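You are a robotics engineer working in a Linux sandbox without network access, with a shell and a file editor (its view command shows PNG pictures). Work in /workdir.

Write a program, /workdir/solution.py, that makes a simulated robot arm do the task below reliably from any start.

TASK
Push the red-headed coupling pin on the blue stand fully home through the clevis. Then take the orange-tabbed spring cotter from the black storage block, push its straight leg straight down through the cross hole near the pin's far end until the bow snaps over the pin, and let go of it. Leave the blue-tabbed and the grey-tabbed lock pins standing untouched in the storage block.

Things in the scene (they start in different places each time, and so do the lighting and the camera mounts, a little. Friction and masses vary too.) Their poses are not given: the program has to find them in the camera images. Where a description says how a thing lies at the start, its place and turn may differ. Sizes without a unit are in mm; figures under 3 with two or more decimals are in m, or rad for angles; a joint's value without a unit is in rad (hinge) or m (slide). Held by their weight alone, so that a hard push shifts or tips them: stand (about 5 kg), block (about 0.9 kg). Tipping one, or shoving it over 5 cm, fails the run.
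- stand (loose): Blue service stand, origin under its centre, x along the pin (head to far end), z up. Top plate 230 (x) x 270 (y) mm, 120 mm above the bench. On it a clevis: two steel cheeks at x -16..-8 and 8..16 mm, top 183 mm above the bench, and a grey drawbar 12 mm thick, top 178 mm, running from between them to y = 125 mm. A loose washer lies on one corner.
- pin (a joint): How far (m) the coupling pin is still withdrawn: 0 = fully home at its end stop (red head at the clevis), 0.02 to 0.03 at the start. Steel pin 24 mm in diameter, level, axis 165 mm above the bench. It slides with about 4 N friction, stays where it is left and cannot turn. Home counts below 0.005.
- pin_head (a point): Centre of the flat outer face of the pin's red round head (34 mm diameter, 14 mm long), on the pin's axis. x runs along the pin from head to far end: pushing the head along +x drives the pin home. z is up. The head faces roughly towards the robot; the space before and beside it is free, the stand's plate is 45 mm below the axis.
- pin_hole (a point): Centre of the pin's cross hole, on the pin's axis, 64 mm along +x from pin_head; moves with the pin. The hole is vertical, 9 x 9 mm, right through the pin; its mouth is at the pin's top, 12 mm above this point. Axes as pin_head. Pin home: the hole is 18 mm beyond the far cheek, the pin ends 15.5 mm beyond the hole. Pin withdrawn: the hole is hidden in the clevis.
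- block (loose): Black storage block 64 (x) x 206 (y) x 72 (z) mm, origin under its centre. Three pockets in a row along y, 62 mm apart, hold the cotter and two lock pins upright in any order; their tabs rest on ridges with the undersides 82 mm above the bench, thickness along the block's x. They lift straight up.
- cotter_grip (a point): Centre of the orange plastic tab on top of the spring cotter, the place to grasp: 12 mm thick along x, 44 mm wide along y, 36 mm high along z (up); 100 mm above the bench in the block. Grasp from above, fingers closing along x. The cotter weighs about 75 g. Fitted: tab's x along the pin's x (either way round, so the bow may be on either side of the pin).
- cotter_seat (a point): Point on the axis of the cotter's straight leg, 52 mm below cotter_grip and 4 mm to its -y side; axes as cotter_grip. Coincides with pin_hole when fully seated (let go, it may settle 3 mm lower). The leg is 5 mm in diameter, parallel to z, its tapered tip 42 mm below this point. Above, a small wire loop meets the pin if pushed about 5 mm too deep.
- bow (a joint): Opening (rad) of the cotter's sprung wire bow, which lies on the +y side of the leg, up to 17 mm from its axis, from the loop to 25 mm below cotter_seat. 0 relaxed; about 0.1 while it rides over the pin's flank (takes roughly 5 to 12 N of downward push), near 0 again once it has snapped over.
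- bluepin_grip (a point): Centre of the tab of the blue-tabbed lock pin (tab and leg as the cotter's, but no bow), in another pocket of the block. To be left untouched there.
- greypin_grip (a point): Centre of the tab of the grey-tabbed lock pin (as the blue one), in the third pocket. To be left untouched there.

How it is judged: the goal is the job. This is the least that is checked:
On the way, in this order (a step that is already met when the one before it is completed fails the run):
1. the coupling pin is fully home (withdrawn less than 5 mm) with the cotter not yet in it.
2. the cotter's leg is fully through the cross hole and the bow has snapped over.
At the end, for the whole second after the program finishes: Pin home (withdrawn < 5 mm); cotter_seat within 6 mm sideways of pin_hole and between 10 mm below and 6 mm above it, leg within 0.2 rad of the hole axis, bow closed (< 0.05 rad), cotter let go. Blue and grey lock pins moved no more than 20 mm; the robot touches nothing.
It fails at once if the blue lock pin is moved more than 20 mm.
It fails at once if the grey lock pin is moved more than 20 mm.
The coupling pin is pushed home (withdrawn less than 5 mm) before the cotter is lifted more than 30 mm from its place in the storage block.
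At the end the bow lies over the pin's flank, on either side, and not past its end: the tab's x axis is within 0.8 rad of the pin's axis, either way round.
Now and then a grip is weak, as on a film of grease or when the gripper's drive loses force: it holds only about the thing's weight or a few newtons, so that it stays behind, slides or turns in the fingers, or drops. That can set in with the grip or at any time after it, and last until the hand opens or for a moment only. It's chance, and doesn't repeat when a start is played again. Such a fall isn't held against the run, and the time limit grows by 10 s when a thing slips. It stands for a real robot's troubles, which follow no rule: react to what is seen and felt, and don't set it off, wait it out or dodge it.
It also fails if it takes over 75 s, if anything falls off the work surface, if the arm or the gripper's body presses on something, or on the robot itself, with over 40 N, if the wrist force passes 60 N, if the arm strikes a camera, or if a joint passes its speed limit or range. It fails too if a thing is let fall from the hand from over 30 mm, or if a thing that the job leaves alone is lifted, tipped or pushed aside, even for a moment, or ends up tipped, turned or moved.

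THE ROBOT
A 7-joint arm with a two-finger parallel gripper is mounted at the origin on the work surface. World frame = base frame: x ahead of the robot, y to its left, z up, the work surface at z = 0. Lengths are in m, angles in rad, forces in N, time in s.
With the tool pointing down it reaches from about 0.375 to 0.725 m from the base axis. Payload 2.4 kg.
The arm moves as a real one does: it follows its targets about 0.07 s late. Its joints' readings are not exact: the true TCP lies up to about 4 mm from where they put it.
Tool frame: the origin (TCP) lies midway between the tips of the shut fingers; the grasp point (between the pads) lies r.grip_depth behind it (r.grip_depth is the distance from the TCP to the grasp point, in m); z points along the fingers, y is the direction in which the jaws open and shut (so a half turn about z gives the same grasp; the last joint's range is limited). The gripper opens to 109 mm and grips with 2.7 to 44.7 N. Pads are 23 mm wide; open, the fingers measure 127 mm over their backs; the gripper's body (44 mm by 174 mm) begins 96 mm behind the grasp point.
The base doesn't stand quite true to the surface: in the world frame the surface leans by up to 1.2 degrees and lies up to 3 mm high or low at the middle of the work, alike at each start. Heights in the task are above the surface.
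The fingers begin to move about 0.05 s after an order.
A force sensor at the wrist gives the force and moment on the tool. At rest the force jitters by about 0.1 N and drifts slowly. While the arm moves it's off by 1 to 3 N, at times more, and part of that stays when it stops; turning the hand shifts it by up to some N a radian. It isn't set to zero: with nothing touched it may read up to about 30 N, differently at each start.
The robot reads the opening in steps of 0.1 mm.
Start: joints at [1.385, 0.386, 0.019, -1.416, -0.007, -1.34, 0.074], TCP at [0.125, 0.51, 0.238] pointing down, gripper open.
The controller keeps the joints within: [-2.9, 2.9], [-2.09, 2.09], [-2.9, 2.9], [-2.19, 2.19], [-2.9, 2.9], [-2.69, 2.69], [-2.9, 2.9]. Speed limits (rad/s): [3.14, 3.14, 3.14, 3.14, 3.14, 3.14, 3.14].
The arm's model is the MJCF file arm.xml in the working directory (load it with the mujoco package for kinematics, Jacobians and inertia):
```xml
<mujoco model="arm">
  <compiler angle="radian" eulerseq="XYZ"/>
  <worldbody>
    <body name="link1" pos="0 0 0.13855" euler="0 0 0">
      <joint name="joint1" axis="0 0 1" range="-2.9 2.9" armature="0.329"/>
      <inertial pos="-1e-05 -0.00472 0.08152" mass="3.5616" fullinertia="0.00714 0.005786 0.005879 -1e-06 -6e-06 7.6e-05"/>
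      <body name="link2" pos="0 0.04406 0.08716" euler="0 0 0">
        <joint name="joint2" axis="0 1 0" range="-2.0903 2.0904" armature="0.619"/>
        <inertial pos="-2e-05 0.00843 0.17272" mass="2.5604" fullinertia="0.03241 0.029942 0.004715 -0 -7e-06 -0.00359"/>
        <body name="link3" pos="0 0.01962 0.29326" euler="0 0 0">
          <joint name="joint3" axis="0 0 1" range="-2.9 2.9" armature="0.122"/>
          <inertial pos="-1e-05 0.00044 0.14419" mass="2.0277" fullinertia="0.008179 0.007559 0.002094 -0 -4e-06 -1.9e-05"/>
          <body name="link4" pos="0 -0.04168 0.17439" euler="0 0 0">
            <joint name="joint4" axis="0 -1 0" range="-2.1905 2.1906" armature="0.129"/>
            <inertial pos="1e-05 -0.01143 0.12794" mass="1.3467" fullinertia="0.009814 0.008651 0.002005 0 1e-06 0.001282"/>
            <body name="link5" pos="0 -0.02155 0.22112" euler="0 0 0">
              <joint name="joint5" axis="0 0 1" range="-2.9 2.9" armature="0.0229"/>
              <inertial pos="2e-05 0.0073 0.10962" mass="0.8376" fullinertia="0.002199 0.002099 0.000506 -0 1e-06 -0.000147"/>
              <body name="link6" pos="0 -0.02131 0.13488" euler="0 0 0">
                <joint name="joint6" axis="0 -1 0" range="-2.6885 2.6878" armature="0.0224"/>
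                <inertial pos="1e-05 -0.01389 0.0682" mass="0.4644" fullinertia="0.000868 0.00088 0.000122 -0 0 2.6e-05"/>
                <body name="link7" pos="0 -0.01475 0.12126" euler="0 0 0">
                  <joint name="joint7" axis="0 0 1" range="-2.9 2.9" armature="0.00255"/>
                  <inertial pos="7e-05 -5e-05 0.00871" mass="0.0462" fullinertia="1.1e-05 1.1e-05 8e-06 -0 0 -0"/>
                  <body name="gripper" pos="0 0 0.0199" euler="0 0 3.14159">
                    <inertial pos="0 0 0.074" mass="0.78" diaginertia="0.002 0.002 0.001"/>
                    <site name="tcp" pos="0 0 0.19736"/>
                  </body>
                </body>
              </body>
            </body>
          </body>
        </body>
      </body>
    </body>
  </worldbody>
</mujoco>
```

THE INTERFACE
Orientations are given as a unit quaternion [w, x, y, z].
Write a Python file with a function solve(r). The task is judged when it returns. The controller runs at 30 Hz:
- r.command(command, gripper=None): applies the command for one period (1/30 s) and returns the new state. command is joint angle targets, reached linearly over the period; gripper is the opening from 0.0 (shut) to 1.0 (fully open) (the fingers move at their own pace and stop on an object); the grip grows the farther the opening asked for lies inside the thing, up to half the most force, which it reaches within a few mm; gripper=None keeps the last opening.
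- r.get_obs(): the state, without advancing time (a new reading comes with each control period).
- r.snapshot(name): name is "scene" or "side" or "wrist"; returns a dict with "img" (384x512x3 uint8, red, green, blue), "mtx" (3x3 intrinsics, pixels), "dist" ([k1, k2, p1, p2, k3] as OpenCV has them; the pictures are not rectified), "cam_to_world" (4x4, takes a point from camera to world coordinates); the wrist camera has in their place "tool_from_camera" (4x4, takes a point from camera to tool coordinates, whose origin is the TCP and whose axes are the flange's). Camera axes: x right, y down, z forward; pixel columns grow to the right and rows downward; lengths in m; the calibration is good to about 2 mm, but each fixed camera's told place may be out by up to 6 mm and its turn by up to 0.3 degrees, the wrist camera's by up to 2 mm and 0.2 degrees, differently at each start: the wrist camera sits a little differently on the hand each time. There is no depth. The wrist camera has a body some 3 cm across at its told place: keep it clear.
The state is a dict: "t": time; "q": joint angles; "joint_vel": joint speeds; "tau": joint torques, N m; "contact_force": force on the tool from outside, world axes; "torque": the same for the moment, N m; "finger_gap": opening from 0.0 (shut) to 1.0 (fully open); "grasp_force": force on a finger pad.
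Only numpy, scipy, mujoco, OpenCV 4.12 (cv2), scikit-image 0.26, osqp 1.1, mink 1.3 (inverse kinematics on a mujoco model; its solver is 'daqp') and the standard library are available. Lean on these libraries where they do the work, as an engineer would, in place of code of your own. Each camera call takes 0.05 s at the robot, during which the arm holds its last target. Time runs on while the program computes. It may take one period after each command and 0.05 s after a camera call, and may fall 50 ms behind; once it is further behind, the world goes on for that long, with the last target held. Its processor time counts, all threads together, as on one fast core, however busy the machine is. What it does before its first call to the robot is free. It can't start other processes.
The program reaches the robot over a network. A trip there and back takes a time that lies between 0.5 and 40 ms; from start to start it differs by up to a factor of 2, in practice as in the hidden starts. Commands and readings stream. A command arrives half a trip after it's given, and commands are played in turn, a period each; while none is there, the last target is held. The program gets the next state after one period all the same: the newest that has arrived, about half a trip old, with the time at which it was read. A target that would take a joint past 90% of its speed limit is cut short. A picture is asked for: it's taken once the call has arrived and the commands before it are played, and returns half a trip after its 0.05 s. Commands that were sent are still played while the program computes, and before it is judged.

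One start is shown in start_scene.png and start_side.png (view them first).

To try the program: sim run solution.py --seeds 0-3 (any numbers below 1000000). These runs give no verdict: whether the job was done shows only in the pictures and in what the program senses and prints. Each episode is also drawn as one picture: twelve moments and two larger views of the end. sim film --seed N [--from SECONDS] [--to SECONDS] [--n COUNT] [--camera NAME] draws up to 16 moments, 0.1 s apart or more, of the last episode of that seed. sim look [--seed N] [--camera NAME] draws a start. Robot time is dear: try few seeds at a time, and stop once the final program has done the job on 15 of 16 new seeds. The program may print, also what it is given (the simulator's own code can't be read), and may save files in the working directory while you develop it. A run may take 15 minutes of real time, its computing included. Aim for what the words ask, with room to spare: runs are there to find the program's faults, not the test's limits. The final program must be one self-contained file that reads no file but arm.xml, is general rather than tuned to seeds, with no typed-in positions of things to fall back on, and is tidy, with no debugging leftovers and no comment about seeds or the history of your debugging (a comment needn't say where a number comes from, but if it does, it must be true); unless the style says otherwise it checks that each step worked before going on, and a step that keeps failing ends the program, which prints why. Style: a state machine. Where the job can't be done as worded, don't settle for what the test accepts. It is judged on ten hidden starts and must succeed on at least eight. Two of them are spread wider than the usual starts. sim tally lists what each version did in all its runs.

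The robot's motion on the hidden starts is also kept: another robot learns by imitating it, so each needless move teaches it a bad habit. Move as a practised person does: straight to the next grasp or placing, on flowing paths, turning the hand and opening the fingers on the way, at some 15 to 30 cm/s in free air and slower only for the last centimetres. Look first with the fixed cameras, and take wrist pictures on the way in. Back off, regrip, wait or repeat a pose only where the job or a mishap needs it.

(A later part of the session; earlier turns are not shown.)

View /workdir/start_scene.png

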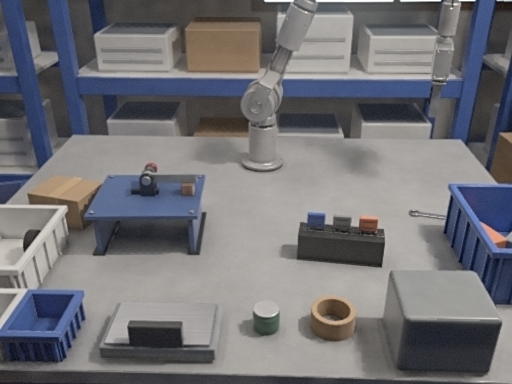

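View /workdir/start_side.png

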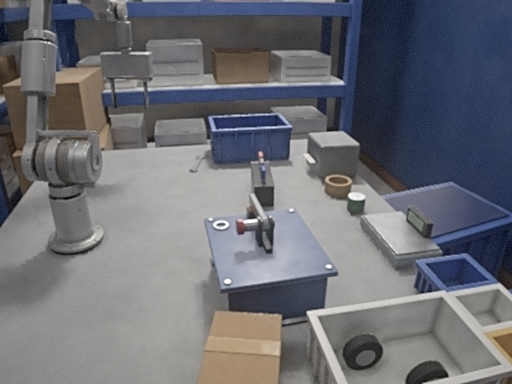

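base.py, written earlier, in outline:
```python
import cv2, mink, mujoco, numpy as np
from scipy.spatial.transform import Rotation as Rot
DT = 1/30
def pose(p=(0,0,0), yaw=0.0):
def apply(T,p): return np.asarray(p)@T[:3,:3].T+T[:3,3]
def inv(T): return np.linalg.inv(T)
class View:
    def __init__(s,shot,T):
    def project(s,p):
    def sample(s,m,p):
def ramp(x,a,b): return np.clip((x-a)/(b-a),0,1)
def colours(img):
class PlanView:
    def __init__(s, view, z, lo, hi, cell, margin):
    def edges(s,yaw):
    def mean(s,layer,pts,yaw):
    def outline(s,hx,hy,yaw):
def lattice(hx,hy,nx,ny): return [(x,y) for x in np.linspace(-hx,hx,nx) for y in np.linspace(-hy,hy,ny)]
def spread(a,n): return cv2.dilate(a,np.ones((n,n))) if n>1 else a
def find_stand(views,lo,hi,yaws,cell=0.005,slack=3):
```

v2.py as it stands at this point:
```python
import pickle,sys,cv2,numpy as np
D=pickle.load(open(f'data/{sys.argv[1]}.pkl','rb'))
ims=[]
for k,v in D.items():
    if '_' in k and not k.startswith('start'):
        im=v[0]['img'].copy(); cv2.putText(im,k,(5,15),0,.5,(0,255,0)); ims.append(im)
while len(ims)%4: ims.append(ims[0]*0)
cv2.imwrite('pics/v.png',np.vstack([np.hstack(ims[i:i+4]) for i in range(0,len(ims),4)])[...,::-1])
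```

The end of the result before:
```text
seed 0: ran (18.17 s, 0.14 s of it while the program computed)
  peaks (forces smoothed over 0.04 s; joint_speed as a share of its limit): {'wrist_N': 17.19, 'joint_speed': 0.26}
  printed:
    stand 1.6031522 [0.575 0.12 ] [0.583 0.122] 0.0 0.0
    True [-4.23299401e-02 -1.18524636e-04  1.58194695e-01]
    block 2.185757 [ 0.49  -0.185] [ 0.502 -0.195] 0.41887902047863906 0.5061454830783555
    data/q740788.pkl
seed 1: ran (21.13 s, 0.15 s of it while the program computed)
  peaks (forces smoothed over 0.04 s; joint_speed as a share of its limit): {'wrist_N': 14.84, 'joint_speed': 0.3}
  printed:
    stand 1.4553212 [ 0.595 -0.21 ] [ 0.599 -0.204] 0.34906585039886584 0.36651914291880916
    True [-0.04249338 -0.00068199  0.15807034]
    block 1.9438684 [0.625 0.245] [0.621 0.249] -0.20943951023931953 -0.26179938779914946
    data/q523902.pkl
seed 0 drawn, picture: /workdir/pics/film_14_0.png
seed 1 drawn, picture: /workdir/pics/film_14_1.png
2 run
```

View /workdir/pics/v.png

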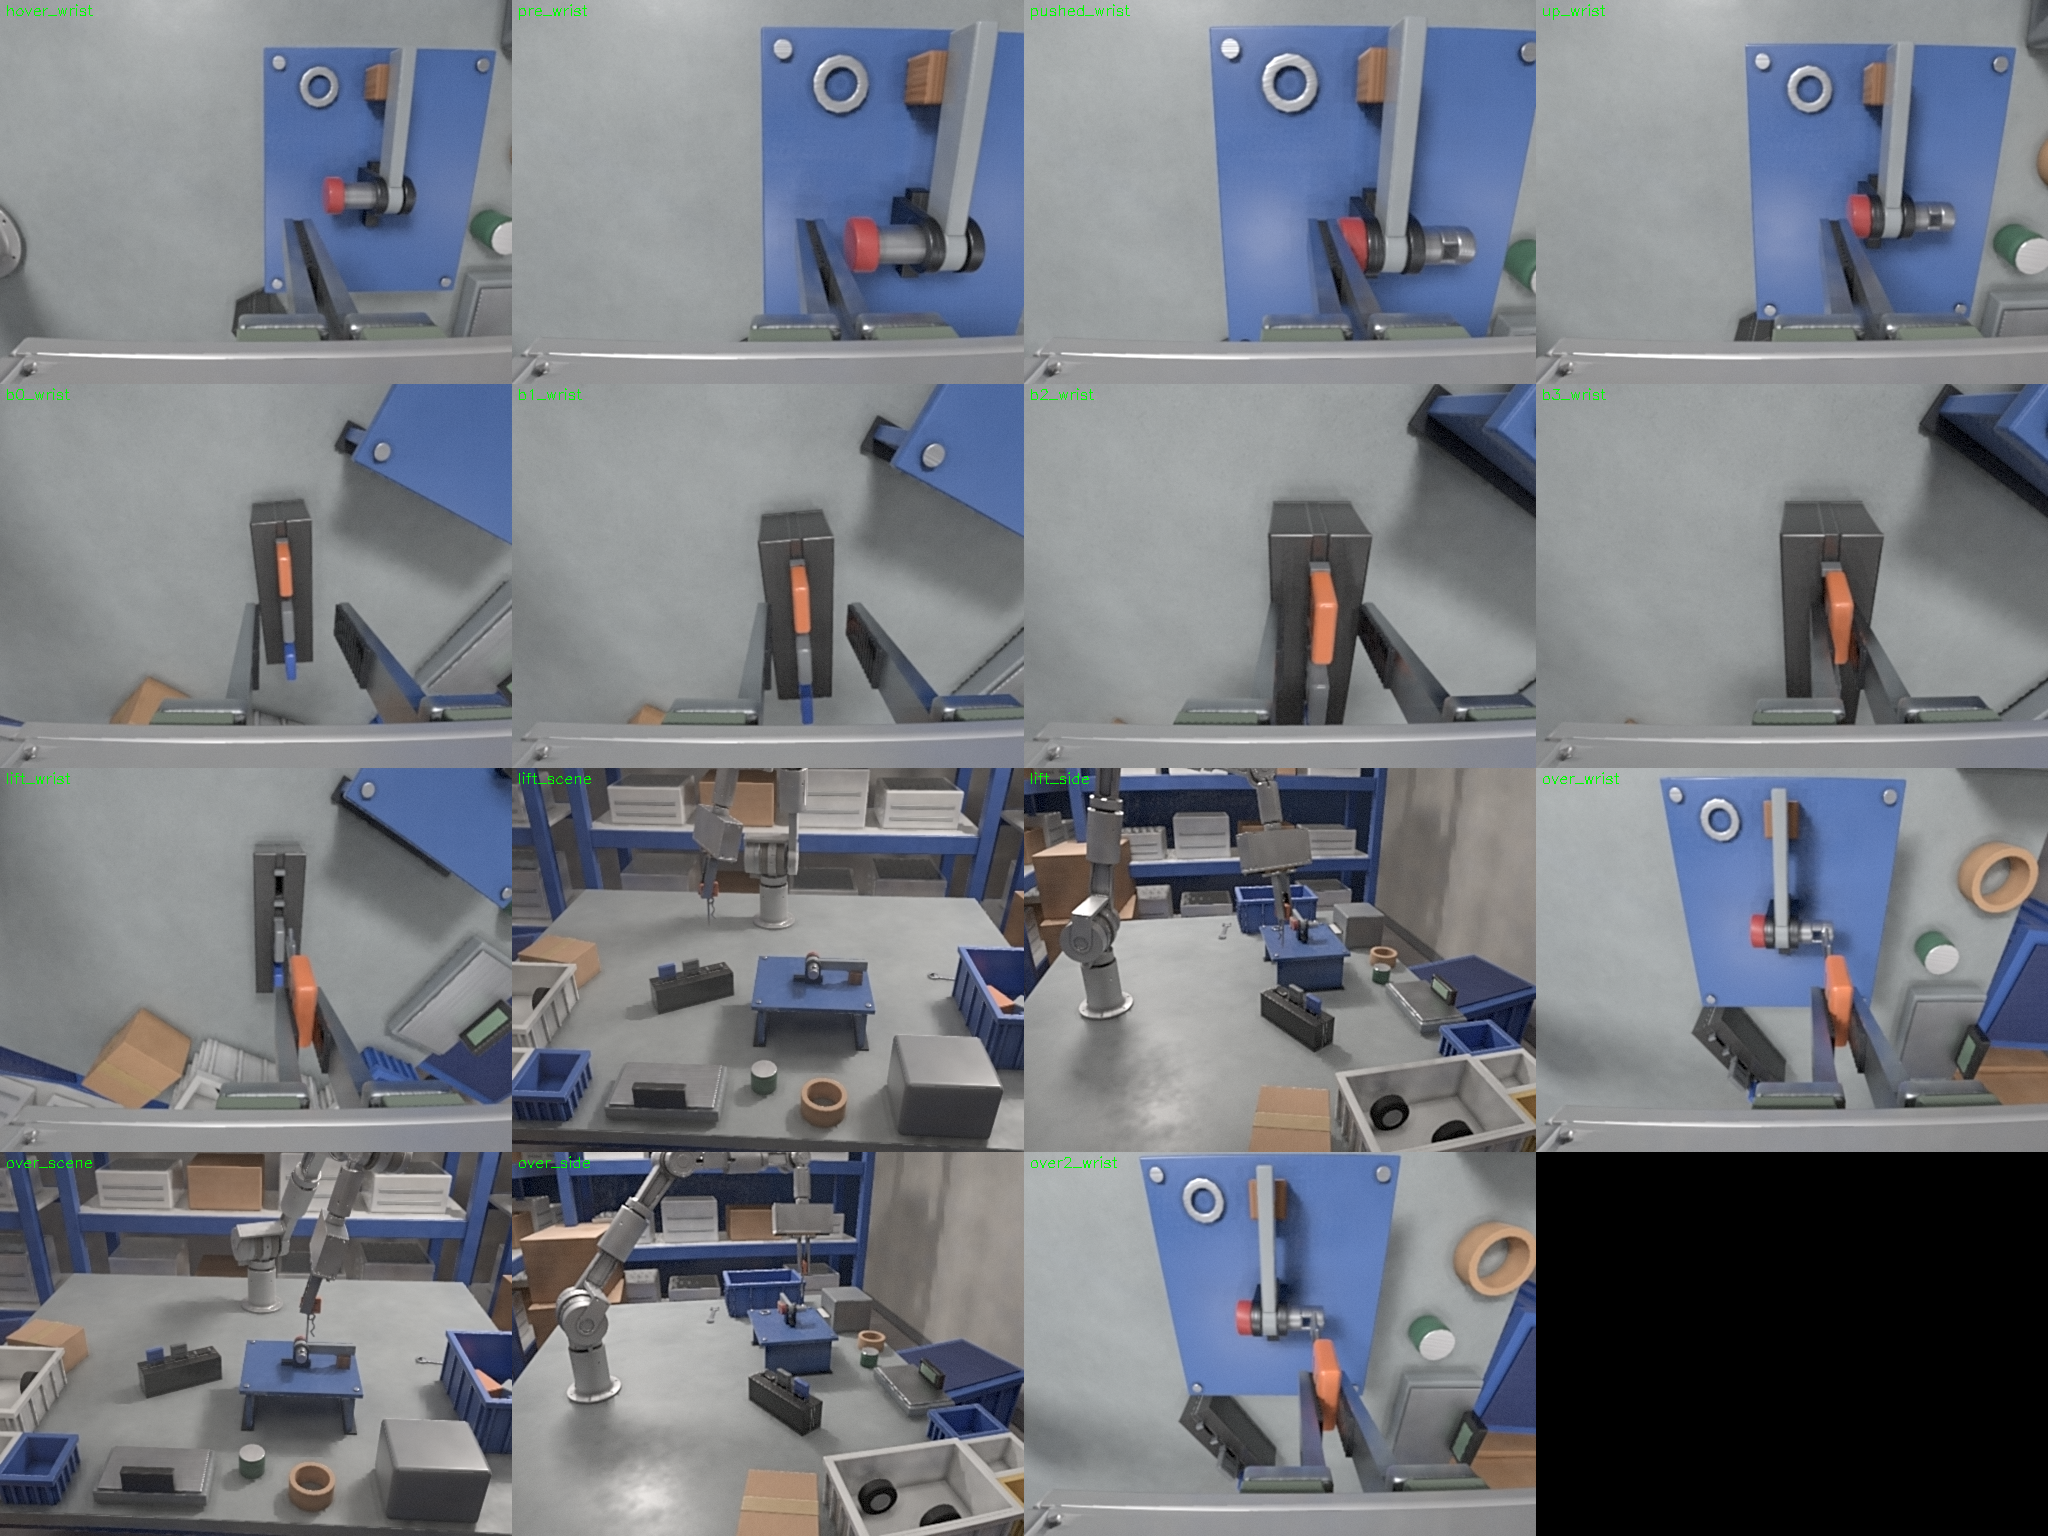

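```bash
cd /workdir; cat > v3.py <<'E'
from base import *
exec(open('arm.py').read())
import pickle
rows=[]
for n in('a0','a1'):
    D=pickle.load(open(f'data/{n}.pkl','rb')); S=D['S']; row=[]
    for k in('pushed_wrist','b2_wrist','over_wrist','over2_wrist','over_scene','lift_scene'):
        sh,T,o0,o1=D[k]; print(k,o1['t']-o0['t'],o1['finger_gap']*109,o1['grasp_force'],o1['contact_force'].round(1))
        v=View(sh,T@sh['tool_from_camera'] if 'wrist' in k else sh['cam_to_world'])
        p=apply(S,[.034,0,.177]) if k[0]=='p' else T[:3,3]-[0,0,.04 if k[0]!='b' else 0]
        c=v.project(p); f=6 if 'wrist' in k else 8
        M=np.array([[f,0,160-f*c[0]],[0,f,300-f*c[1]]])
        row.append(cv2.warpAffine(sh['img'],M,(320,600),flags=cv2.INTER_CUBIC))
    rows.append(np.hstack(row))
cv2.imwrite('pics/v.png',np.vstack(rows)[...,::-1])
D=pickle.load(open(f'data/a0.pkl','rb'));S=D['S']
for i,(o,Tc,Tm) in enumerate(D['log']):
    if i%4==0 and i<260: print(round(o['t'],2),(apply(inv(S),Tc[:3,3])*1e3).round(1),((Tm-Tc)[:3,3]*1e3).round(1),o['contact_force'].round(1))
E
python v3.py
```

View /workdir/pics/v.png

```text
pushed_wrist 0.06669999999999998 0.4564187327823692 6.66717016891198 [-9.5  6.  -3.5]
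b2_wrist 0.06670000000000087 49.065013774104685 0.0 [  2.8   8.1 -14.4]
over_wrist 0.06670000000000087 11.8668870523416 22.288110852241516 [  3.9   8.4 -15.6]
over2_wrist 0.0666000000000011 11.8668870523416 22.287895381450653 [  3.8   8.2 -15.2]
over_scene 0.0666999999999991 11.8668870523416 22.288142144680023 [  3.4   8.5 -15. ]
lift_scene 0.0666999999999991 11.8668870523416 22.28797674179077 [  2.8   8.2 -15.3]
pushed_wrist 0.06659999999999933 0.4564187327823692 4.188825096935034 [-7.8 -5.1  1.4]
b2_wrist 0.0666999999999991 49.065013774104685 0.0 [ 1.1 -7.3 -3.6]
over_wrist 0.06670000000000087 11.8668870523416 22.32615888118744 [ 1.8 -6.7 -3.9]
over2_wrist 0.06670000000000087 11.8668870523416 22.325931787490845 [ 1.6 -7.  -4.2]
over_scene 0.06670000000000087 11.8668870523416 22.326288521289825 [ 1.7 -6.8 -4.2]
lift_scene 0.06670000000000087 11.8668870523416 22.3259299993515 [ 1.3 -7.5 -4.1]
0.3 [-458.8  388.2  236.9] [-0.  0.  0.] [  4.2   8.2 -13.9]
0.43 [-454.3  386.8  237. ] [-4.8  1.5 -0.5] [  4.1   8.1 -13.7]
0.57 [-436.7  381.2  237.4] [-15.6   5.9  -0.7] [  3.3  10.5 -15.9]
0.7 [-405.5  369.5  238.2] [-21.4   9.8  -1.3] [  2.3   8.9 -14. ]
0.83 [-368.8  352.6  239.1] [-22.3  13.2  -1.3] [  2.1   7.6 -13.7]
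0.97 [-333.3  332.9  240.1] [-19.6  14.2  -1.4] [  2.3   7.4 -15.3]
1.1 [-299.7  310.6  241. ] [-16.9  14.8  -1.4] [  4.4   8.4 -14.3]
1.23 [-267.9  285.7  241.9] [-15.8  16.1  -1.3] [  4.2   9.2 -14.2]
1.37 [-238.4  258.6  242.9] [-14.5  17.3  -1.3] [  3.9  11.1 -15. ]
1.5 [-211.1  229.4  243.8] [-13.1  18.4  -1.3] [  4.7  10.  -14. ]
1.63 [-186.3  198.2  244.8] [-11.7  19.3  -1.3] [  4.4   8.6 -12.3]
1.77 [-164.   165.3  245.7] [-10.1  20.2  -1.3] [  3.5  10.9 -15. ]
1.9 [-144.5  130.9  246.6] [-8.5 20.9 -1.3] [  4.8   8.1 -13.9]
2.03 [-127.8   95.2  247.6] [-6.8 21.4 -1.3] [  5.6   9.2 -13.6]
2.17 [-114.    58.4  248.5] [-5.1 21.8 -1.3] [  3.1   8.5 -14.7]
2.3 [-104.3   25.4  249.3] [-2.4 18.2 -1.2] [  4.    9.5 -12.7]
2.43 [-99.4   5.  249.8] [ 0.4  9.7 -0.9] [  4.5   8.1 -15.1]
2.57 [-98.1  -1.7 250. ] [ 1.8  0.6 -0.6] [  4.    7.5 -13.5]
2.77 [-97.9  -2.  249.6] [0.3 1.9 0.1] [  4.2   9.9 -14.7]
2.9 [-96.7  -1.8 240.8] [-0.8  1.5  7. ] [  4.1   7.7 -13.2]
3.03 [-93.6  -1.3 218.6] [-2.7 -0.5 15.3] [  3.6   7.6 -11.6]
3.17 [-89.8  -0.7 192.3] [-2.4 -0.3 16.5] [  3.    8.  -14.7]
3.3 [-86.6  -0.2 169.1] [-1.5 -0.  13.6] [  4.    7.7 -14.6]
3.43 [-85.1  -0.  158.8] [-0.7  0.1  5.5] [  3.6   8.5 -13.7]
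3.63 [-85.   0. 158.] [0.2 0.2 0.7] [  3.4   8.4 -14.4]
3.77 [-85.   0. 158.] [ 0.2 -0.1  0.5] [  3.6   8.4 -14. ]
3.9 [-84.7   0.  158. ] [-0.1 -0.2  0.3] [  3.7   8.2 -14.2]
4.03 [-8.30e+01  1.00e-01  1.58e+02] [-2.  -0.4 -0.7] [  3.2   8.7 -13.8]
4.17 [-8.10e+01  1.00e-01  1.58e+02] [-2.9 -0.2 -0.7] [  3.5   7.9 -13.9]
4.3 [-7.90e+01  1.00e-01  1.58e+02] [-1.2  0.3 -0.4] [  3.9   8.3 -13.8]
4.43 [-77.    0.2 158. ] [-1.2  0.2 -0.2] [  3.3   8.5 -14.2]
4.57 [-75.    0.2 158. ] [-1.1  0.1 -0.1] [  3.9   8.4 -14.2]
4.7 [-73.    0.3 158. ] [-1.1 -0.  -0.1] [  3.4   8.1 -13.8]
4.83 [-71.    0.3 158. ] [-1.1 -0.1 -0. ] [  3.6   8.3 -14.2]
4.97 [-69.    0.3 158. ] [-2.1 -0.4 -0. ] [  3.6   8.4 -13.9]
5.1 [-67.    0.3 158. ] [-3.6 -0.5 -0.1] [ -1.3   7.5 -11.4]
5.23 [-65.    0.4 158. ] [-2.7 -0.5 -0. ] [ -0.4   7.2 -11.2]
5.37 [-63.    0.4 158. ] [-1.8 -0.5 -0. ] [ -0.5   7.6 -11.2]
5.5 [-61.    0.4 158. ] [-1.5 -0.5 -0. ] [ -0.9   6.9 -11.3]
5.63 [-59.    0.4 158. ] [-1.3 -0.5  0. ] [ -0.9   7.2 -11.2]
5.77 [-57.    0.4 158. ] [-1.2 -0.5  0. ] [ -0.1   6.4 -11.1]
5.9 [-55.1   0.4 158. ] [-1.1 -0.5  0. ] [ -0.3   6.  -10.7]
6.03 [-53.1   0.4 158. ] [-1.  -0.5  0.1] [ -0.3   6.5 -10.8]
6.17 [-51.1   0.4 158. ] [-1.  -0.5  0.1] [ -0.8   6.2 -10.6]
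6.3 [-49.1   0.4 158. ] [-1.  -0.5  0.1] [ -0.8   5.8 -10.7]
6.43 [-47.    0.4 158. ] [-0.9 -0.5  0.1] [ -0.7   6.1 -10.6]
6.57 [-45.    0.4 158. ] [-0.9 -0.5  0.1] [ -0.9   5.7 -10.5]
6.7 [-43.    0.4 158. ] [-0.9 -0.5  0.2] [ 0.1  6.3 -9.8]
6.83 [-41.    0.4 158. ] [-1.2 -0.5  0.2] [-1.5  6.4 -8.9]
6.97 [-39.    0.4 158. ] [-3.3 -0.5  0.2] [-6.   6.1 -5.9]
7.1 [-38.    0.3 158. ] [-4.3 -0.5  0.2] [-9.5  6.2 -3. ]
7.23 [-38.    0.3 158. ] [-4.3 -0.5  0.2] [-9.5  6.1 -3.5]
7.43 [-38.1   0.3 158. ] [-4.3 -0.5  0.2] [-9.5  6.  -3.5]
7.57 [-42.2   0.2 158.1] [-0.2 -0.3  0.1] [-8.7  6.3 -1.7]
7.7 [-4.920e+01 -1.000e-01  1.592e+02] [ 6.9  0.8 -1.8] [  3.6   8.8 -14.6]
7.83 [-5.040e+01 -1.000e-01  1.684e+02] [ 1.9  0.9 -7.8] [  3.8   8.7 -13.8]
7.97 [-5.040e+01 -1.000e-01  1.866e+02] [ -0.1   0.4 -12.6] [  3.5   8.6 -13.9]
8.1 [-50.4  -0.  203.1] [ 0.6  0.6 -9.7] [  3.8   8.5 -13. ]
8.23 [-50.4  -0.  209.7] [ 0.7  0.7 -3.3] [  3.5   8.5 -12.8]
8.43 [-5.04e+01 -1.00e-01  2.10e+02] [ 0.   0.7 -0.5] [  3.4   8.1 -13.8]
8.57 [-51.1  -9.2 210. ] [1.  8.8 0.1] [  4.    8.5 -14.6]
8.7 [-54.7 -39.7 210. ] [ 2.9 23.9  0.8] [  3.8   7.2 -13.3]
8.83 [-62.3 -80.2 210. ] [ 5.5 27.   0.8] [  3.3   8.9 -15.8]
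8.97 [ -73.1 -119.3  210. ] [ 7.7 22.8  0.9] [  2.6   5.4 -12.2]
9.1 [ -86.7 -156.5  210. ] [ 9.3 21.5  1. ] [  2.2   7.3 -14.2]
```

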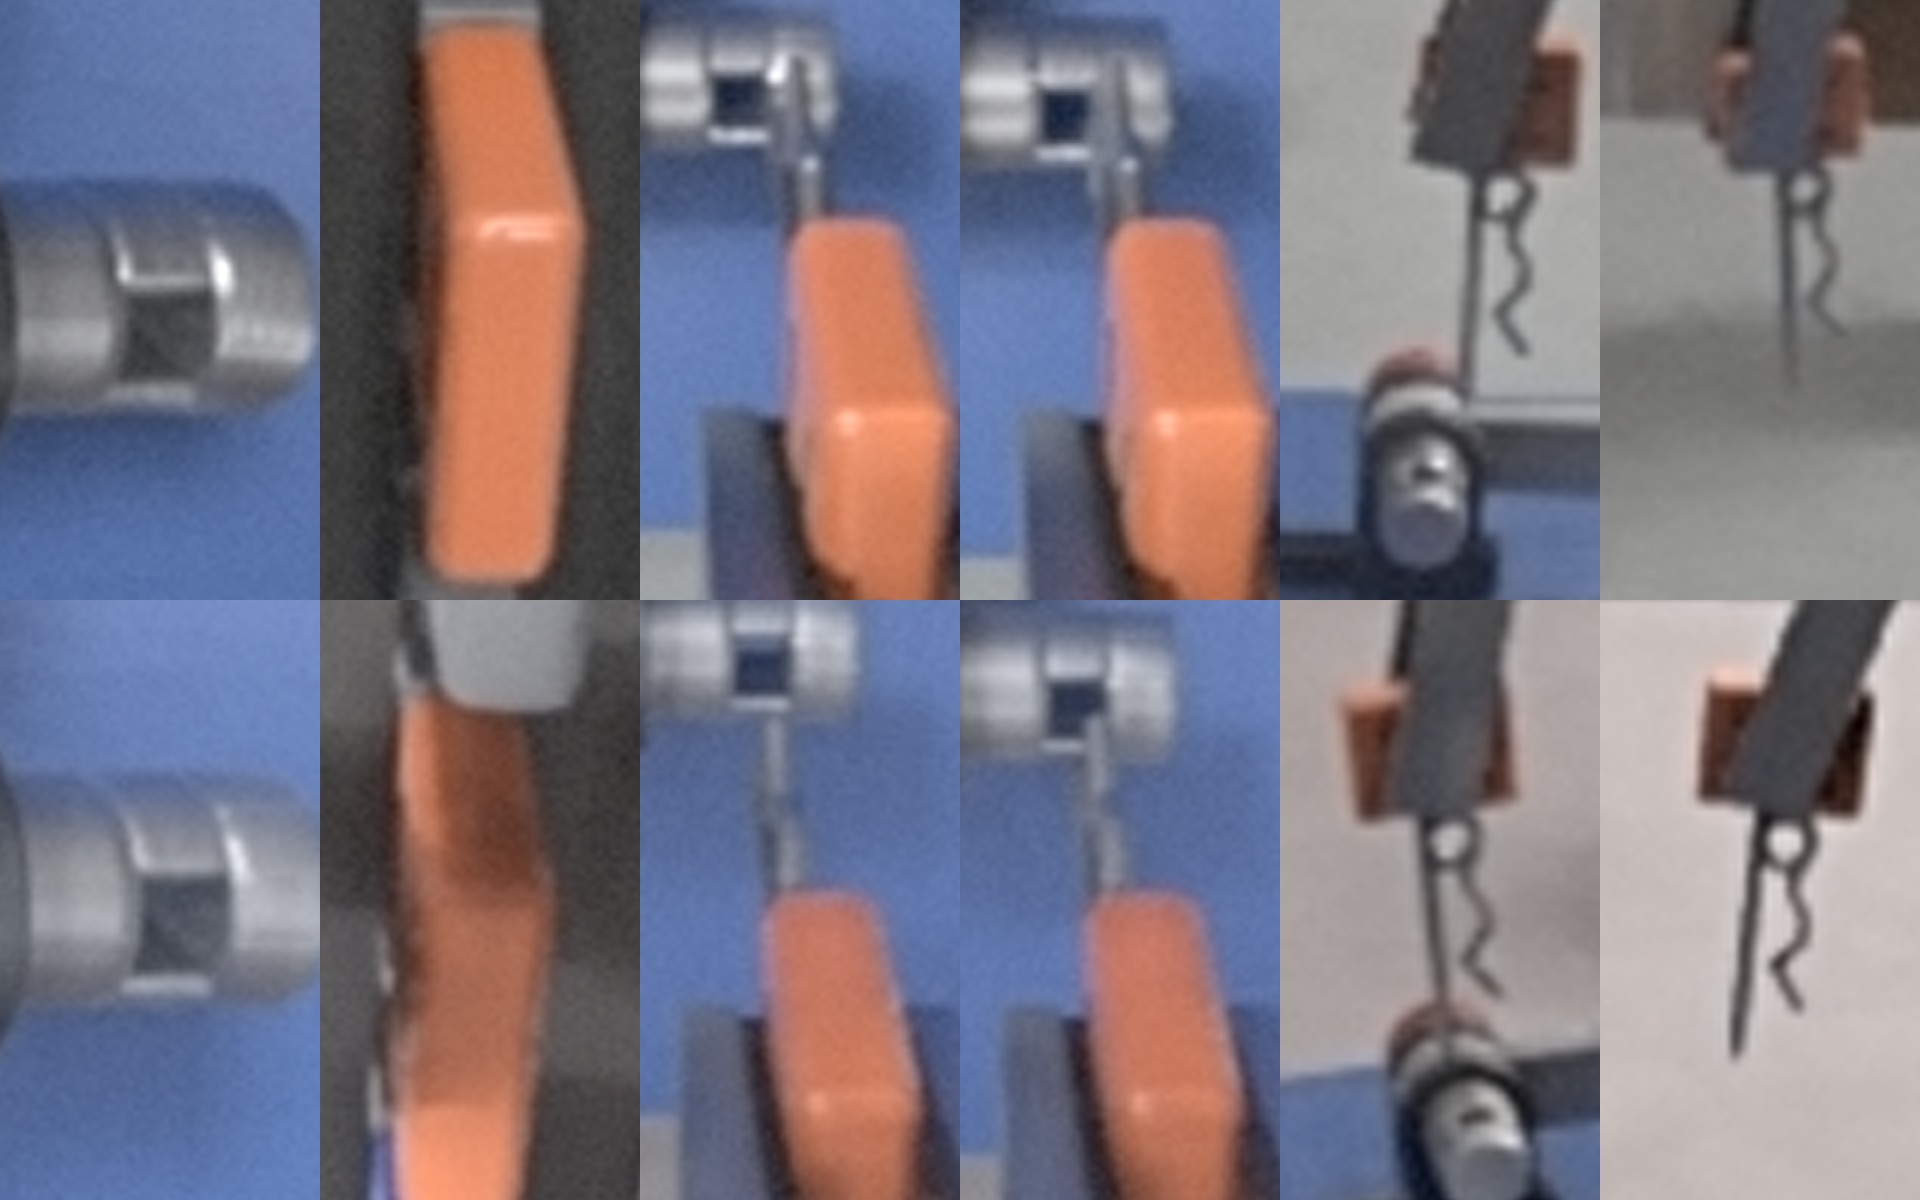

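```bash
cd /workdir; cat > fit.py <<'E'

from scipy.optimize import least_squares
from scipy.ndimage import gaussian_filter1d
def nudge(T,x):
    D=np.eye(4); D[:3,:3]=Rot.from_rotvec(x[3:]).as_matrix(); D[:3,3]=x[:3]; return T@D
class Box:
    def __init__(s,centre,size,radius,tint,n=60):
        s.corners=np.array(centre)+np.array([(i,j,k) for i in(-1,1) for j in(-1,1) for k in(-1,1)])*(np.array(size)/2-radius)
        s.radius=radius; s.tint=tint; s.n=n
    def find_edges(s,view,T,reach):
        W=apply(T,s.corners); c=apply(view.Ti,W); flat=(c[:,:2]/c[:,2:]).astype(np.float32)
        hull=cv2.convexHull(flat,returnPoints=False).ravel(); nxt=np.roll(hull,-1)
        L=np.linalg.norm(flat[hull]-flat[nxt],axis=1)
        P,Q=[],[]
        for a,b,l in zip(hull,nxt,L):
            n=int(round(s.n*l/L.sum())); n=max(n,5) if l*view.K[0,0]>8 else 0
            u=(np.arange(n)[:,None]+.5)/max(n,1)
            P.append(s.corners[a]+u*(s.corners[b]-s.corners[a])); Q.append(P[-1]+.01*(s.corners[b]-s.corners[a]))
        P,Q=np.vstack(P),np.vstack(Q)
        uv=view.project(apply(T,P)); t=view.project(apply(T,Q))-uv; t/=np.linalg.norm(t,axis=1,keepdims=True)
        nrm=t[:,::-1]*[1,-1]
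        rad=s.radius*view.K[0,0]/apply(view.Ti@T,P)[:,2]
        off=np.arange(-reach-2,reach+2.01,.5)
        g=(uv+nrm*rad[:,None])[:,None]+nrm[:,None]*off[:,None]
        prof=sum(cv2.remap(view.img,(g+k*t[:,None]).astype(np.float32),None,cv2.INTER_LINEAR,borderMode=cv2.BORDER_REPLICATE) for k in(-1,0,1))/3
        d=gaussian_filter1d(prof,1.6,axis=1,order=1)*2
        e=np.linalg.norm(d-.7*d.mean(-1,keepdims=True),axis=-1) if s.tint is None else -d@np.array(s.tint)
        i=(e*np.exp(-.25*(off/reach)**2))[:,3:-3].argmax(1)+3; k=np.arange(len(i))
        a,b,c=e[k,i-1],e[k,i],e[k,i+1]
        sh=off[i]+.5*np.clip(.5*(a-c)/np.minimum(a-2*b+c,-1e-6),-1,1)
        ok=(b>2.5)&(g[:,len(off)//2]>3).all(1)&(g[:,len(off)//2]<np.array(view.img.shape[1::-1])-4).all(1)
        return P[ok],nrm[ok],(uv+nrm*sh[:,None])[ok],len(P)
def fit(view,T0,boxes,sigma,reaches=(8,4,2.5),dbg=None):
    x=np.zeros(6); sigma=np.array(sigma)
    for reach in reaches:
        E=[b.find_edges(view,nudge(T0,x),reach) for b in boxes]
        P,N,U=(np.vstack([e[k] for e in E]) for k in range(3))
        err=lambda x:((view.project(apply(nudge(T0,x),P))-U)*N).sum(1)
        def res(u):
            e=err(u*sigma); c=reach/5
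            return np.r_[np.sign(e)*c*np.sqrt(np.log1p((e/c)**2))/.5,u]
        x=least_squares(res,x/sigma,method='lm',xtol=1e-3,ftol=1e-3).x*sigma
    e=err(x)
    if dbg is not None: dbg.append((U,N,e,apply(np.eye(4),P)))
    return nudge(T0,x),(np.abs(e)<1).sum()/sum(e[3] for e in E)
PLATE=Box((0,0,.116),(.23,.27,.008),.001,None,100)
BLOCK=Box((0,0,.036),(.064,.206,.072),.001,(-.33,-.33,-.33),70)
ORANGE=(.7,-.35,-.35)
def tab(c=(0,0,0)): return Box(c,(.012,.044,.036),.002,ORANGE,50)
E
cat > v4.py <<'E'
from base import *
exec(open('arm.py').read());exec(open('fit.py').read())
import pickle,time
np.set_printoptions(precision=1,suppress=True)
def pp(T): return T[:3,3]*1e3,np.degrees(Rot.from_matrix(T[:3,:3]).as_euler('ZYX')).round(2).tolist()
ims=[]
def draw(v,dbg,f=None):
    U,N,e,P=dbg[-1]; lo=U.min(0)-8; hi=U.max(0)+8; f=470/max(hi-lo); c=(lo+hi)/2
    M=np.array([[f,0,190-f*c[0]],[0,f,240-f*c[1]]]); im=cv2.warpAffine(v.img.astype(np.uint8),M,(380,480),flags=cv2.INTER_CUBIC)
    for u,n,x in zip(U,N,e): cv2.circle(im,(M@[*u,1]).round().astype(int),2,(0,255,0) if abs(x)<.5 else (255,255,0) if abs(x)<1 else (255,0,0),-1)
    ims.append(im)
for n in('a0','a1'):
    D=pickle.load(open(f'data/{n}.pkl','rb')); S=D['S'];B=D['B'];o=D['o']
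    def view(k):
        sh,T,o0,o1=D[k+'_wrist']; return View(sh,T@sh['tool_from_camera']),T
    for k in('hover','pre','pushed','up','over','over2'):
        v,T=view(k); dbg=[]; t=time.process_time()
        S1,q=fit(v,S,[PLATE],[.01,.01,.01,.02,.02,.05],dbg=dbg)
        print(k,pp(S1@pose([.034,0,.177])),q,round(time.process_time()-t,3))
        if k in('hover','over'): draw(v,dbg)
    for k in('b0','b1','b2'):
        v,T=view(k); dbg=[]
        B1,q=fit(v,B@pose([0,o*.062,.1]),[Box((0,-o*.062,.036-.1),(.064,.206,.072),.001,(-.33,-.33,-.33),70),tab()],[.01,.01,.01,.01,.01,.05],dbg=dbg)
        print(k,pp(B1),round(q,2))
        if k=='b1': draw(v,dbg)
    C=inv(T)@B1; print('in hand',pp(C))
    for k in('b2','b3','lift','over','over2'):
        v,T=view(k); dbg=[]
        C1,q=fit(v,T@C,[tab()],[.003,.01,.01,.003,.003,.01],dbg=dbg)
        print(k,pp(inv(C)@inv(T)@C1),round(q,2))
        if k in('lift','over'): draw(v,dbg)
cv2.imwrite('pics/v.png',np.vstack([np.hstack(ims[:5]),np.hstack(ims[5:])])[...,::-1])
E
python v4.py
```

View /workdir/pics/v.png

```text
hover (array([613.1, 122.2, 182.3]), [0.21, -0.68, -0.2]) 0.9 0.01
pre (array([615.5, 119.6, 183.4]), [-0.02, 0.01, -0.17]) 0.61 0.01
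pushed (array([616.5, 119.8, 183.3]), [0.11, 0.49, -0.12]) 0.86 0.009
up (array([613.3, 120.4, 182.6]), [-0.07, -0.89, -0.38]) 0.81 0.013
over (array([614.3, 120.7, 182. ]), [-0.12, 0.52, -0.54]) 0.94 0.009
over2 (array([614.2, 120.1, 181.9]), [-0.0, 0.24, -0.3]) 0.6831683168316832 0.011
b0 (array([ 465.3, -131.8,  105.6]), [29.36, -0.13, -0.55]) 0.97
b1 (array([ 465.3, -133.4,  106.2]), [29.11, -0.23, -0.59]) 0.94
b2 (array([ 467.6, -135.9,  103.6]), [29.81, -0.2, 1.13]) 0.72
in hand (array([  6.3,  -1.1, -13.8]), [89.24, 0.42, -163.86])
b2 (array([0. , 0.2, 0.1]), [0.05, -0.19, -0.01]) 0.69
b3 (array([1.8, 0.6, 0.5]), [-0.33, -0.1, -0.0]) 0.63
lift (array([ 2. ,  0.2, -0.3]), [0.41, -0.04, 0.0]) 0.56
over (array([ 1.7,  0.2, -0.2]), [-0.12, -0.13, 0.0]) 0.71
over2 (array([ 1.8,  0.1, -0.4]), [-0.05, -0.12, 0.01]) 0.69
hover (array([ 625.6, -191.5,  185.6]), [20.77, -0.73, -0.55]) 0.91 0.009
pre (array([ 626.6, -190.7,  183.5]), [20.81, 0.19, -1.08]) 0.6 0.01
pushed (array([ 629. , -192.5,  185.5]), [20.91, -0.19, -0.31]) 0.76 0.009
up (array([ 627.4, -192.3,  185.3]), [20.83, -0.82, -0.45]) 0.797979797979798 0.013
over (array([ 627.4, -192.3,  185.2]), [20.9, -0.77, -0.35]) 0.693069306930693 0.009
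over2 (array([ 627.5, -192.4,  184.8]), [20.81, -0.42, -0.4]) 0.6534653465346535 0.01
b0 (array([617.2, 249.7, 106.3]), [-16.04, -1.04, -0.08]) 0.86
b1 (array([617.1, 249.4, 106.5]), [-15.89, -1.19, 0.7]) 0.76
b2 (array([617.6, 249.7, 105.4]), [-15.89, -1.1, 0.3]) 0.71
in hand (array([ -0.6,  -3.6, -12.7]), [91.12, 0.77, -164.76])
b2 (array([ 0.9, -4.6, -4.4]), [-0.1, -0.15, -0.02]) 0.87
b3 (array([ 2.7, -5.8, -4.3]), [0.22, -0.05, -0.03]) 0.64
lift (array([ 2. , -2.1, -1.2]), [0.69, -0.04, -0.03]) 0.64
over (array([ 2.2, -2.2, -1.7]), [0.72, -0.01, -0.01]) 0.66
over2 (array([ 2.3, -2.3, -1.7]), [0.78, -0.02, -0.01]) 0.66
```

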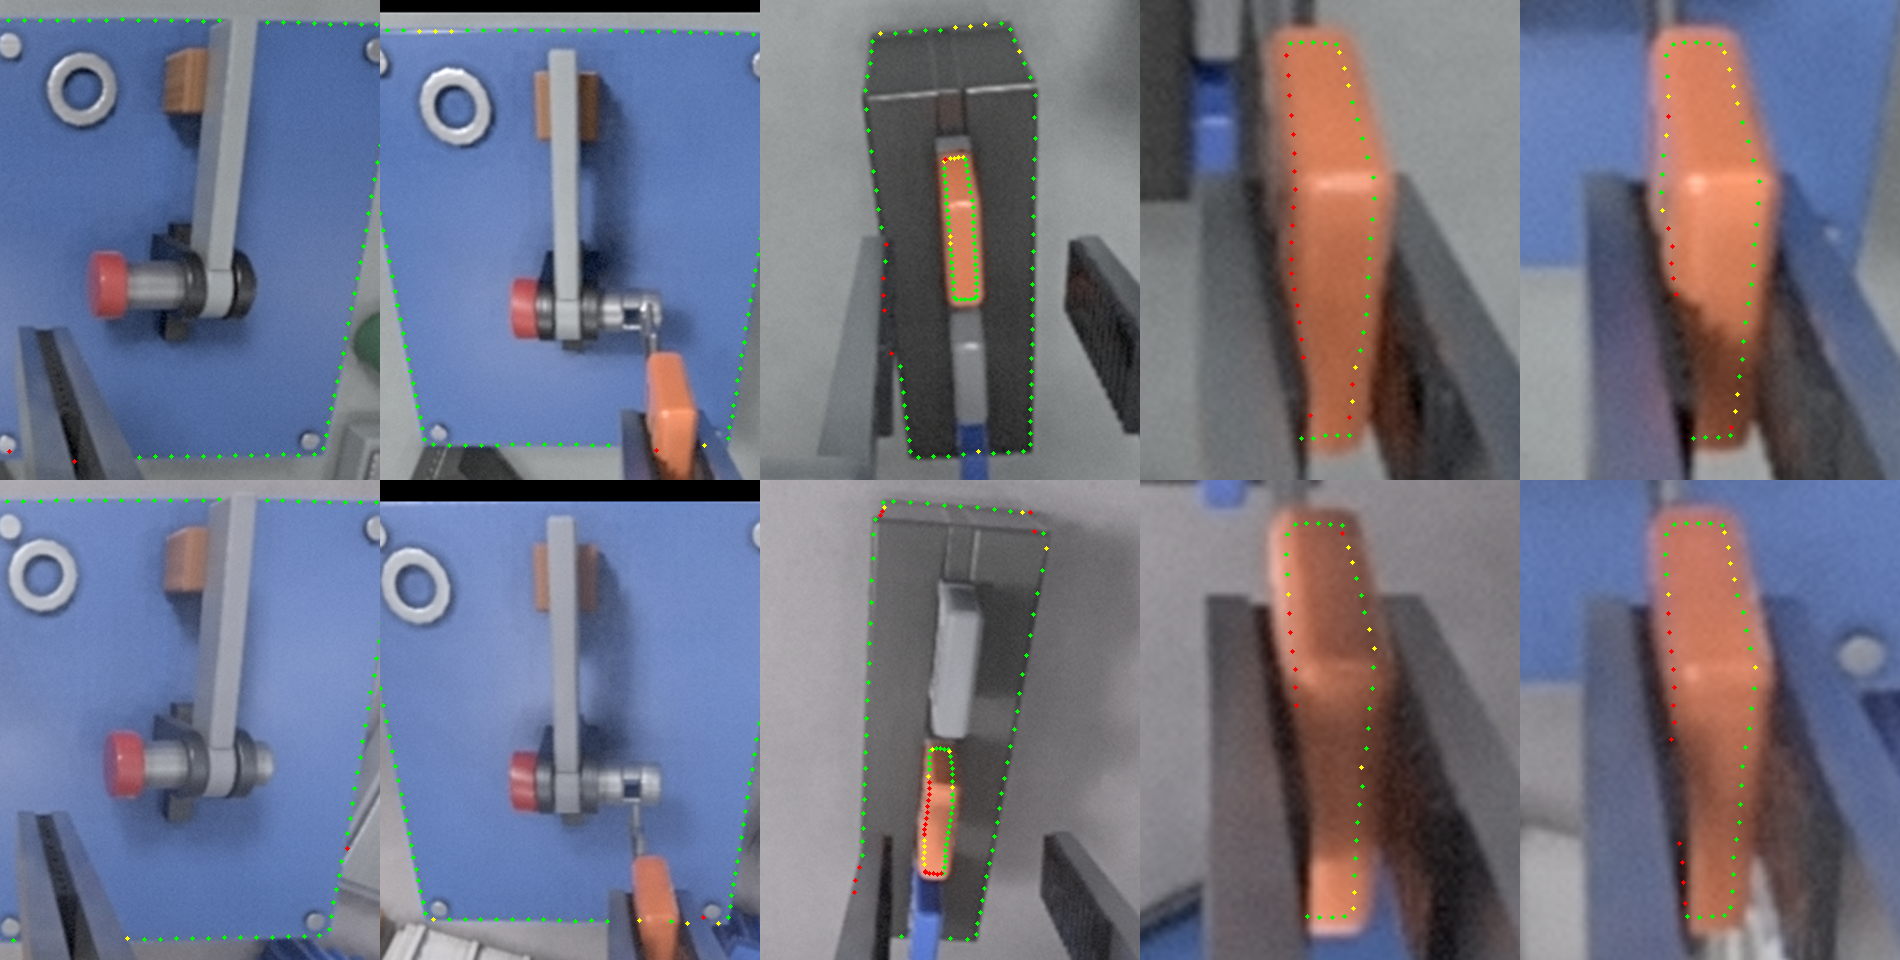

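```bash
cd /workdir; cat > v5.py <<'E'
from base import *
exec(open('arm.py').read());exec(open('fit.py').read())
import pickle,time
np.set_printoptions(precision=1,suppress=True)
def pp(T): return T[:3,3]*1e3,np.degrees(Rot.from_matrix(T[:3,:3]).as_euler('ZYX')).round(2).tolist()
NB=(.5,0,-.5)
STAND=[PLATE,Box((.033,0,.165),(.05,.024,.024),.012,NB,16),Box((-.023,0,.165),(.044,.034,.034),.017,NB,10),Box((0,.055,.165),(.012,.07,.026),.001,NB,30)]
rows=[]
for n in('a0','a1'):
    D=pickle.load(open(f'data/{n}.pkl','rb')); S=D['S'];B=D['B'];o=D['o'];ims=[]
    def view(k):
        sh,T,o0,o1=D[k+'_wrist']; return View(sh,T@sh['tool_from_camera']),T
    for k in('up','over2','over'):
        v,T=view(k); dbg=[]
        S1,q=fit(v,S,[PLATE],[.01,.01,.01,.01,.01,.05],(8,4))
        S1,q=fit(v,S1,STAND,[.01,.01,.01,.01,.01,.05],(4,2.5),dbg=dbg); print(k,pp(S1@pose([.034,0,.177])),q)
    print(dbg[-1][2][-56:])
    def crop(v,c,f,pts):
        M=np.array([[f,0,300-f*c[0]],[0,f,350-f*c[1]]]); im=cv2.warpAffine(v.img.astype(np.uint8),M,(600,700),flags=cv2.INTER_CUBIC)
        for u in pts: cv2.circle(im,(M@[*u,1]).round().astype(int),2,(0,255,0),-1)
        ims.append(im)
    h=np.array([[.034+a*.0045,b*.0045,.176] for a in(-1,1) for b in(-1,1)]+[[.0495,0,.177],[-.03,0,.182],[.016,0,.183],[-.016,0,.183]])
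    crop(v,v.project(apply(S1,[.01,0,.17])),6,v.project(apply(S1,h)))
    C=pose(T[:3,3]-T[:3,2]*.0115,yaw_of(S)); C[:3,:3]=S1[:3,:3]
    dbg=[];C,q=fit(v,C,[tab()],[.003,.01,.01,.003,.003,.01],(12,6,3,2.5),dbg=dbg); print(pp(inv(S1)@C),dbg[-1][2])
    U,N,e,P=dbg[-1]
    crop(v,v.project(apply(C,[0,0,-.01])),5,list(U+N*(e+.002*292/.175)[:,None])+list(v.project(apply(C,np.array([[0,-.004,-.094],[0,.013,-.077]])))))
    sh=D['lift_scene'][0]; vs=View(sh,sh['cam_to_world']); Cl=D['lift_wrist'][1]@inv(T)@C
    zz,yy=np.mgrid[350:-1050:-2,-600:600:2]/1e4
    im=cv2.remap(vs.img,vs.project(apply(Cl,np.dstack([0*yy,yy,zz]))).astype(np.float32),None,cv2.INTER_CUBIC).clip(0,255).astype(np.uint8)
    im[25::50,::4]=255; im[::4,::50]=255
    ims.append(im); rows.append(np.hstack(ims))
cv2.imwrite('pics/v.png',np.vstack(rows)[...,::-1])
E
python v5.py
```

View /workdir/pics/v.png

```text
up (array([614.4, 120.1, 183.1]), [-0.01, -0.22, -0.31]) 0.6607142857142857
over2 (array([612.8, 120.9, 182.9]), [0.08, -0.53, -0.38]) 0.6807228915662651
over (array([612.6, 120.5, 183. ]), [-0.12, -0.47, -0.43]) 0.7469879518072289
[-0.2 -0.2 -0.2 -0.2 -0.1 -0.3 -0.3 -0.2 -0.1 -0.1  0.1  0.1 -0.  -0.1
 -0.1 -0.  -0.1 -0.2 -0.2 -0.4  2.1  1.6  1.6  1.6  0.1  0.1  0.1  0.2
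  0.3  1.1  1.1  1.1  1.1  1.1 -2.5 -0.5 -1.  -0.1  0.1  0.3  0.2  0.2
  0.1  0.1  0.3  0.4  0.1  1.1  1.   0.3  0.2  0.2  0.3  0.3  0.5  0.5]
(array([ 46.1,  -3.7, 262.9]), [1.21, 0.0, 0.0]) [ 1.3  0.  -0.3 -0.1 -0.2 -0.2 -0.4 -0.2 -0.1  0.1  0.4  0.3  0.1  0.5
  2.6  2.1  2.1  1.6  1.2  0.6  0.1  0.1  0.3  0.8  1.   1.5  0.9 -2.6
 -1.6 -1.6 -1.6 -2.1 -2.6 -3.1 -3.2 -3.2 -0.2 -0.2 -0.1  0.1  0.6  2.2
  2.2  2.2  2.2  2.2  2.2  2.2  2.1]
up (array([ 628.3, -192.1,  185.6]), [20.88, -0.24, -0.47]) 0.6607142857142857
over2 (array([ 627.6, -192.8,  184.8]), [20.8, -0.44, -0.33]) 0.5748502994011976
over (array([ 627.7, -192.2,  185. ]), [20.88, -0.57, -0.34]) 0.6227544910179641
[ 0.   0.  -0.1 -0.  -0.  -0.  -0.1 -0.1 -0.1 -0.  -0.1 -0.1  0.1  0.1
 -0.  -0.  -0.   0.2 -0.   0.6  0.   0.  -0.   0.1  0.9  1.   0.6  0.8
  0.8  0.8  1.   0.7  0.7  0.8  0.8  0.7 -0.4 -0.3  0.1  0.2  0.3  0.5
  0.4  0.2  0.3  0.3  0.4  1.2  0.7 -0.   0.2  0.5  0.6  0.8  0.7  1.2]
(array([ 35.7,  -4.7, 285.4]), [0.11, -0.04, -0.01]) [-0.5 -0.1 -0.1  0.1  0.5  0.3  0.1  0.   0.2  0.4  0.3 -0.   0.   0.2
 -0.1 -0.2 -0.3  3.7  3.7  3.7  3.5  3.2  3.6  3.1  3.1  2.6  2.1  1.6
  1.5  1.   0.4 -0.  -0.2  0.1 -0.2 -0.2 -0.2  0.1  0.8  0.6  0.6  0.5
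  0.1 -0.2 -0.2 -0.4]
```

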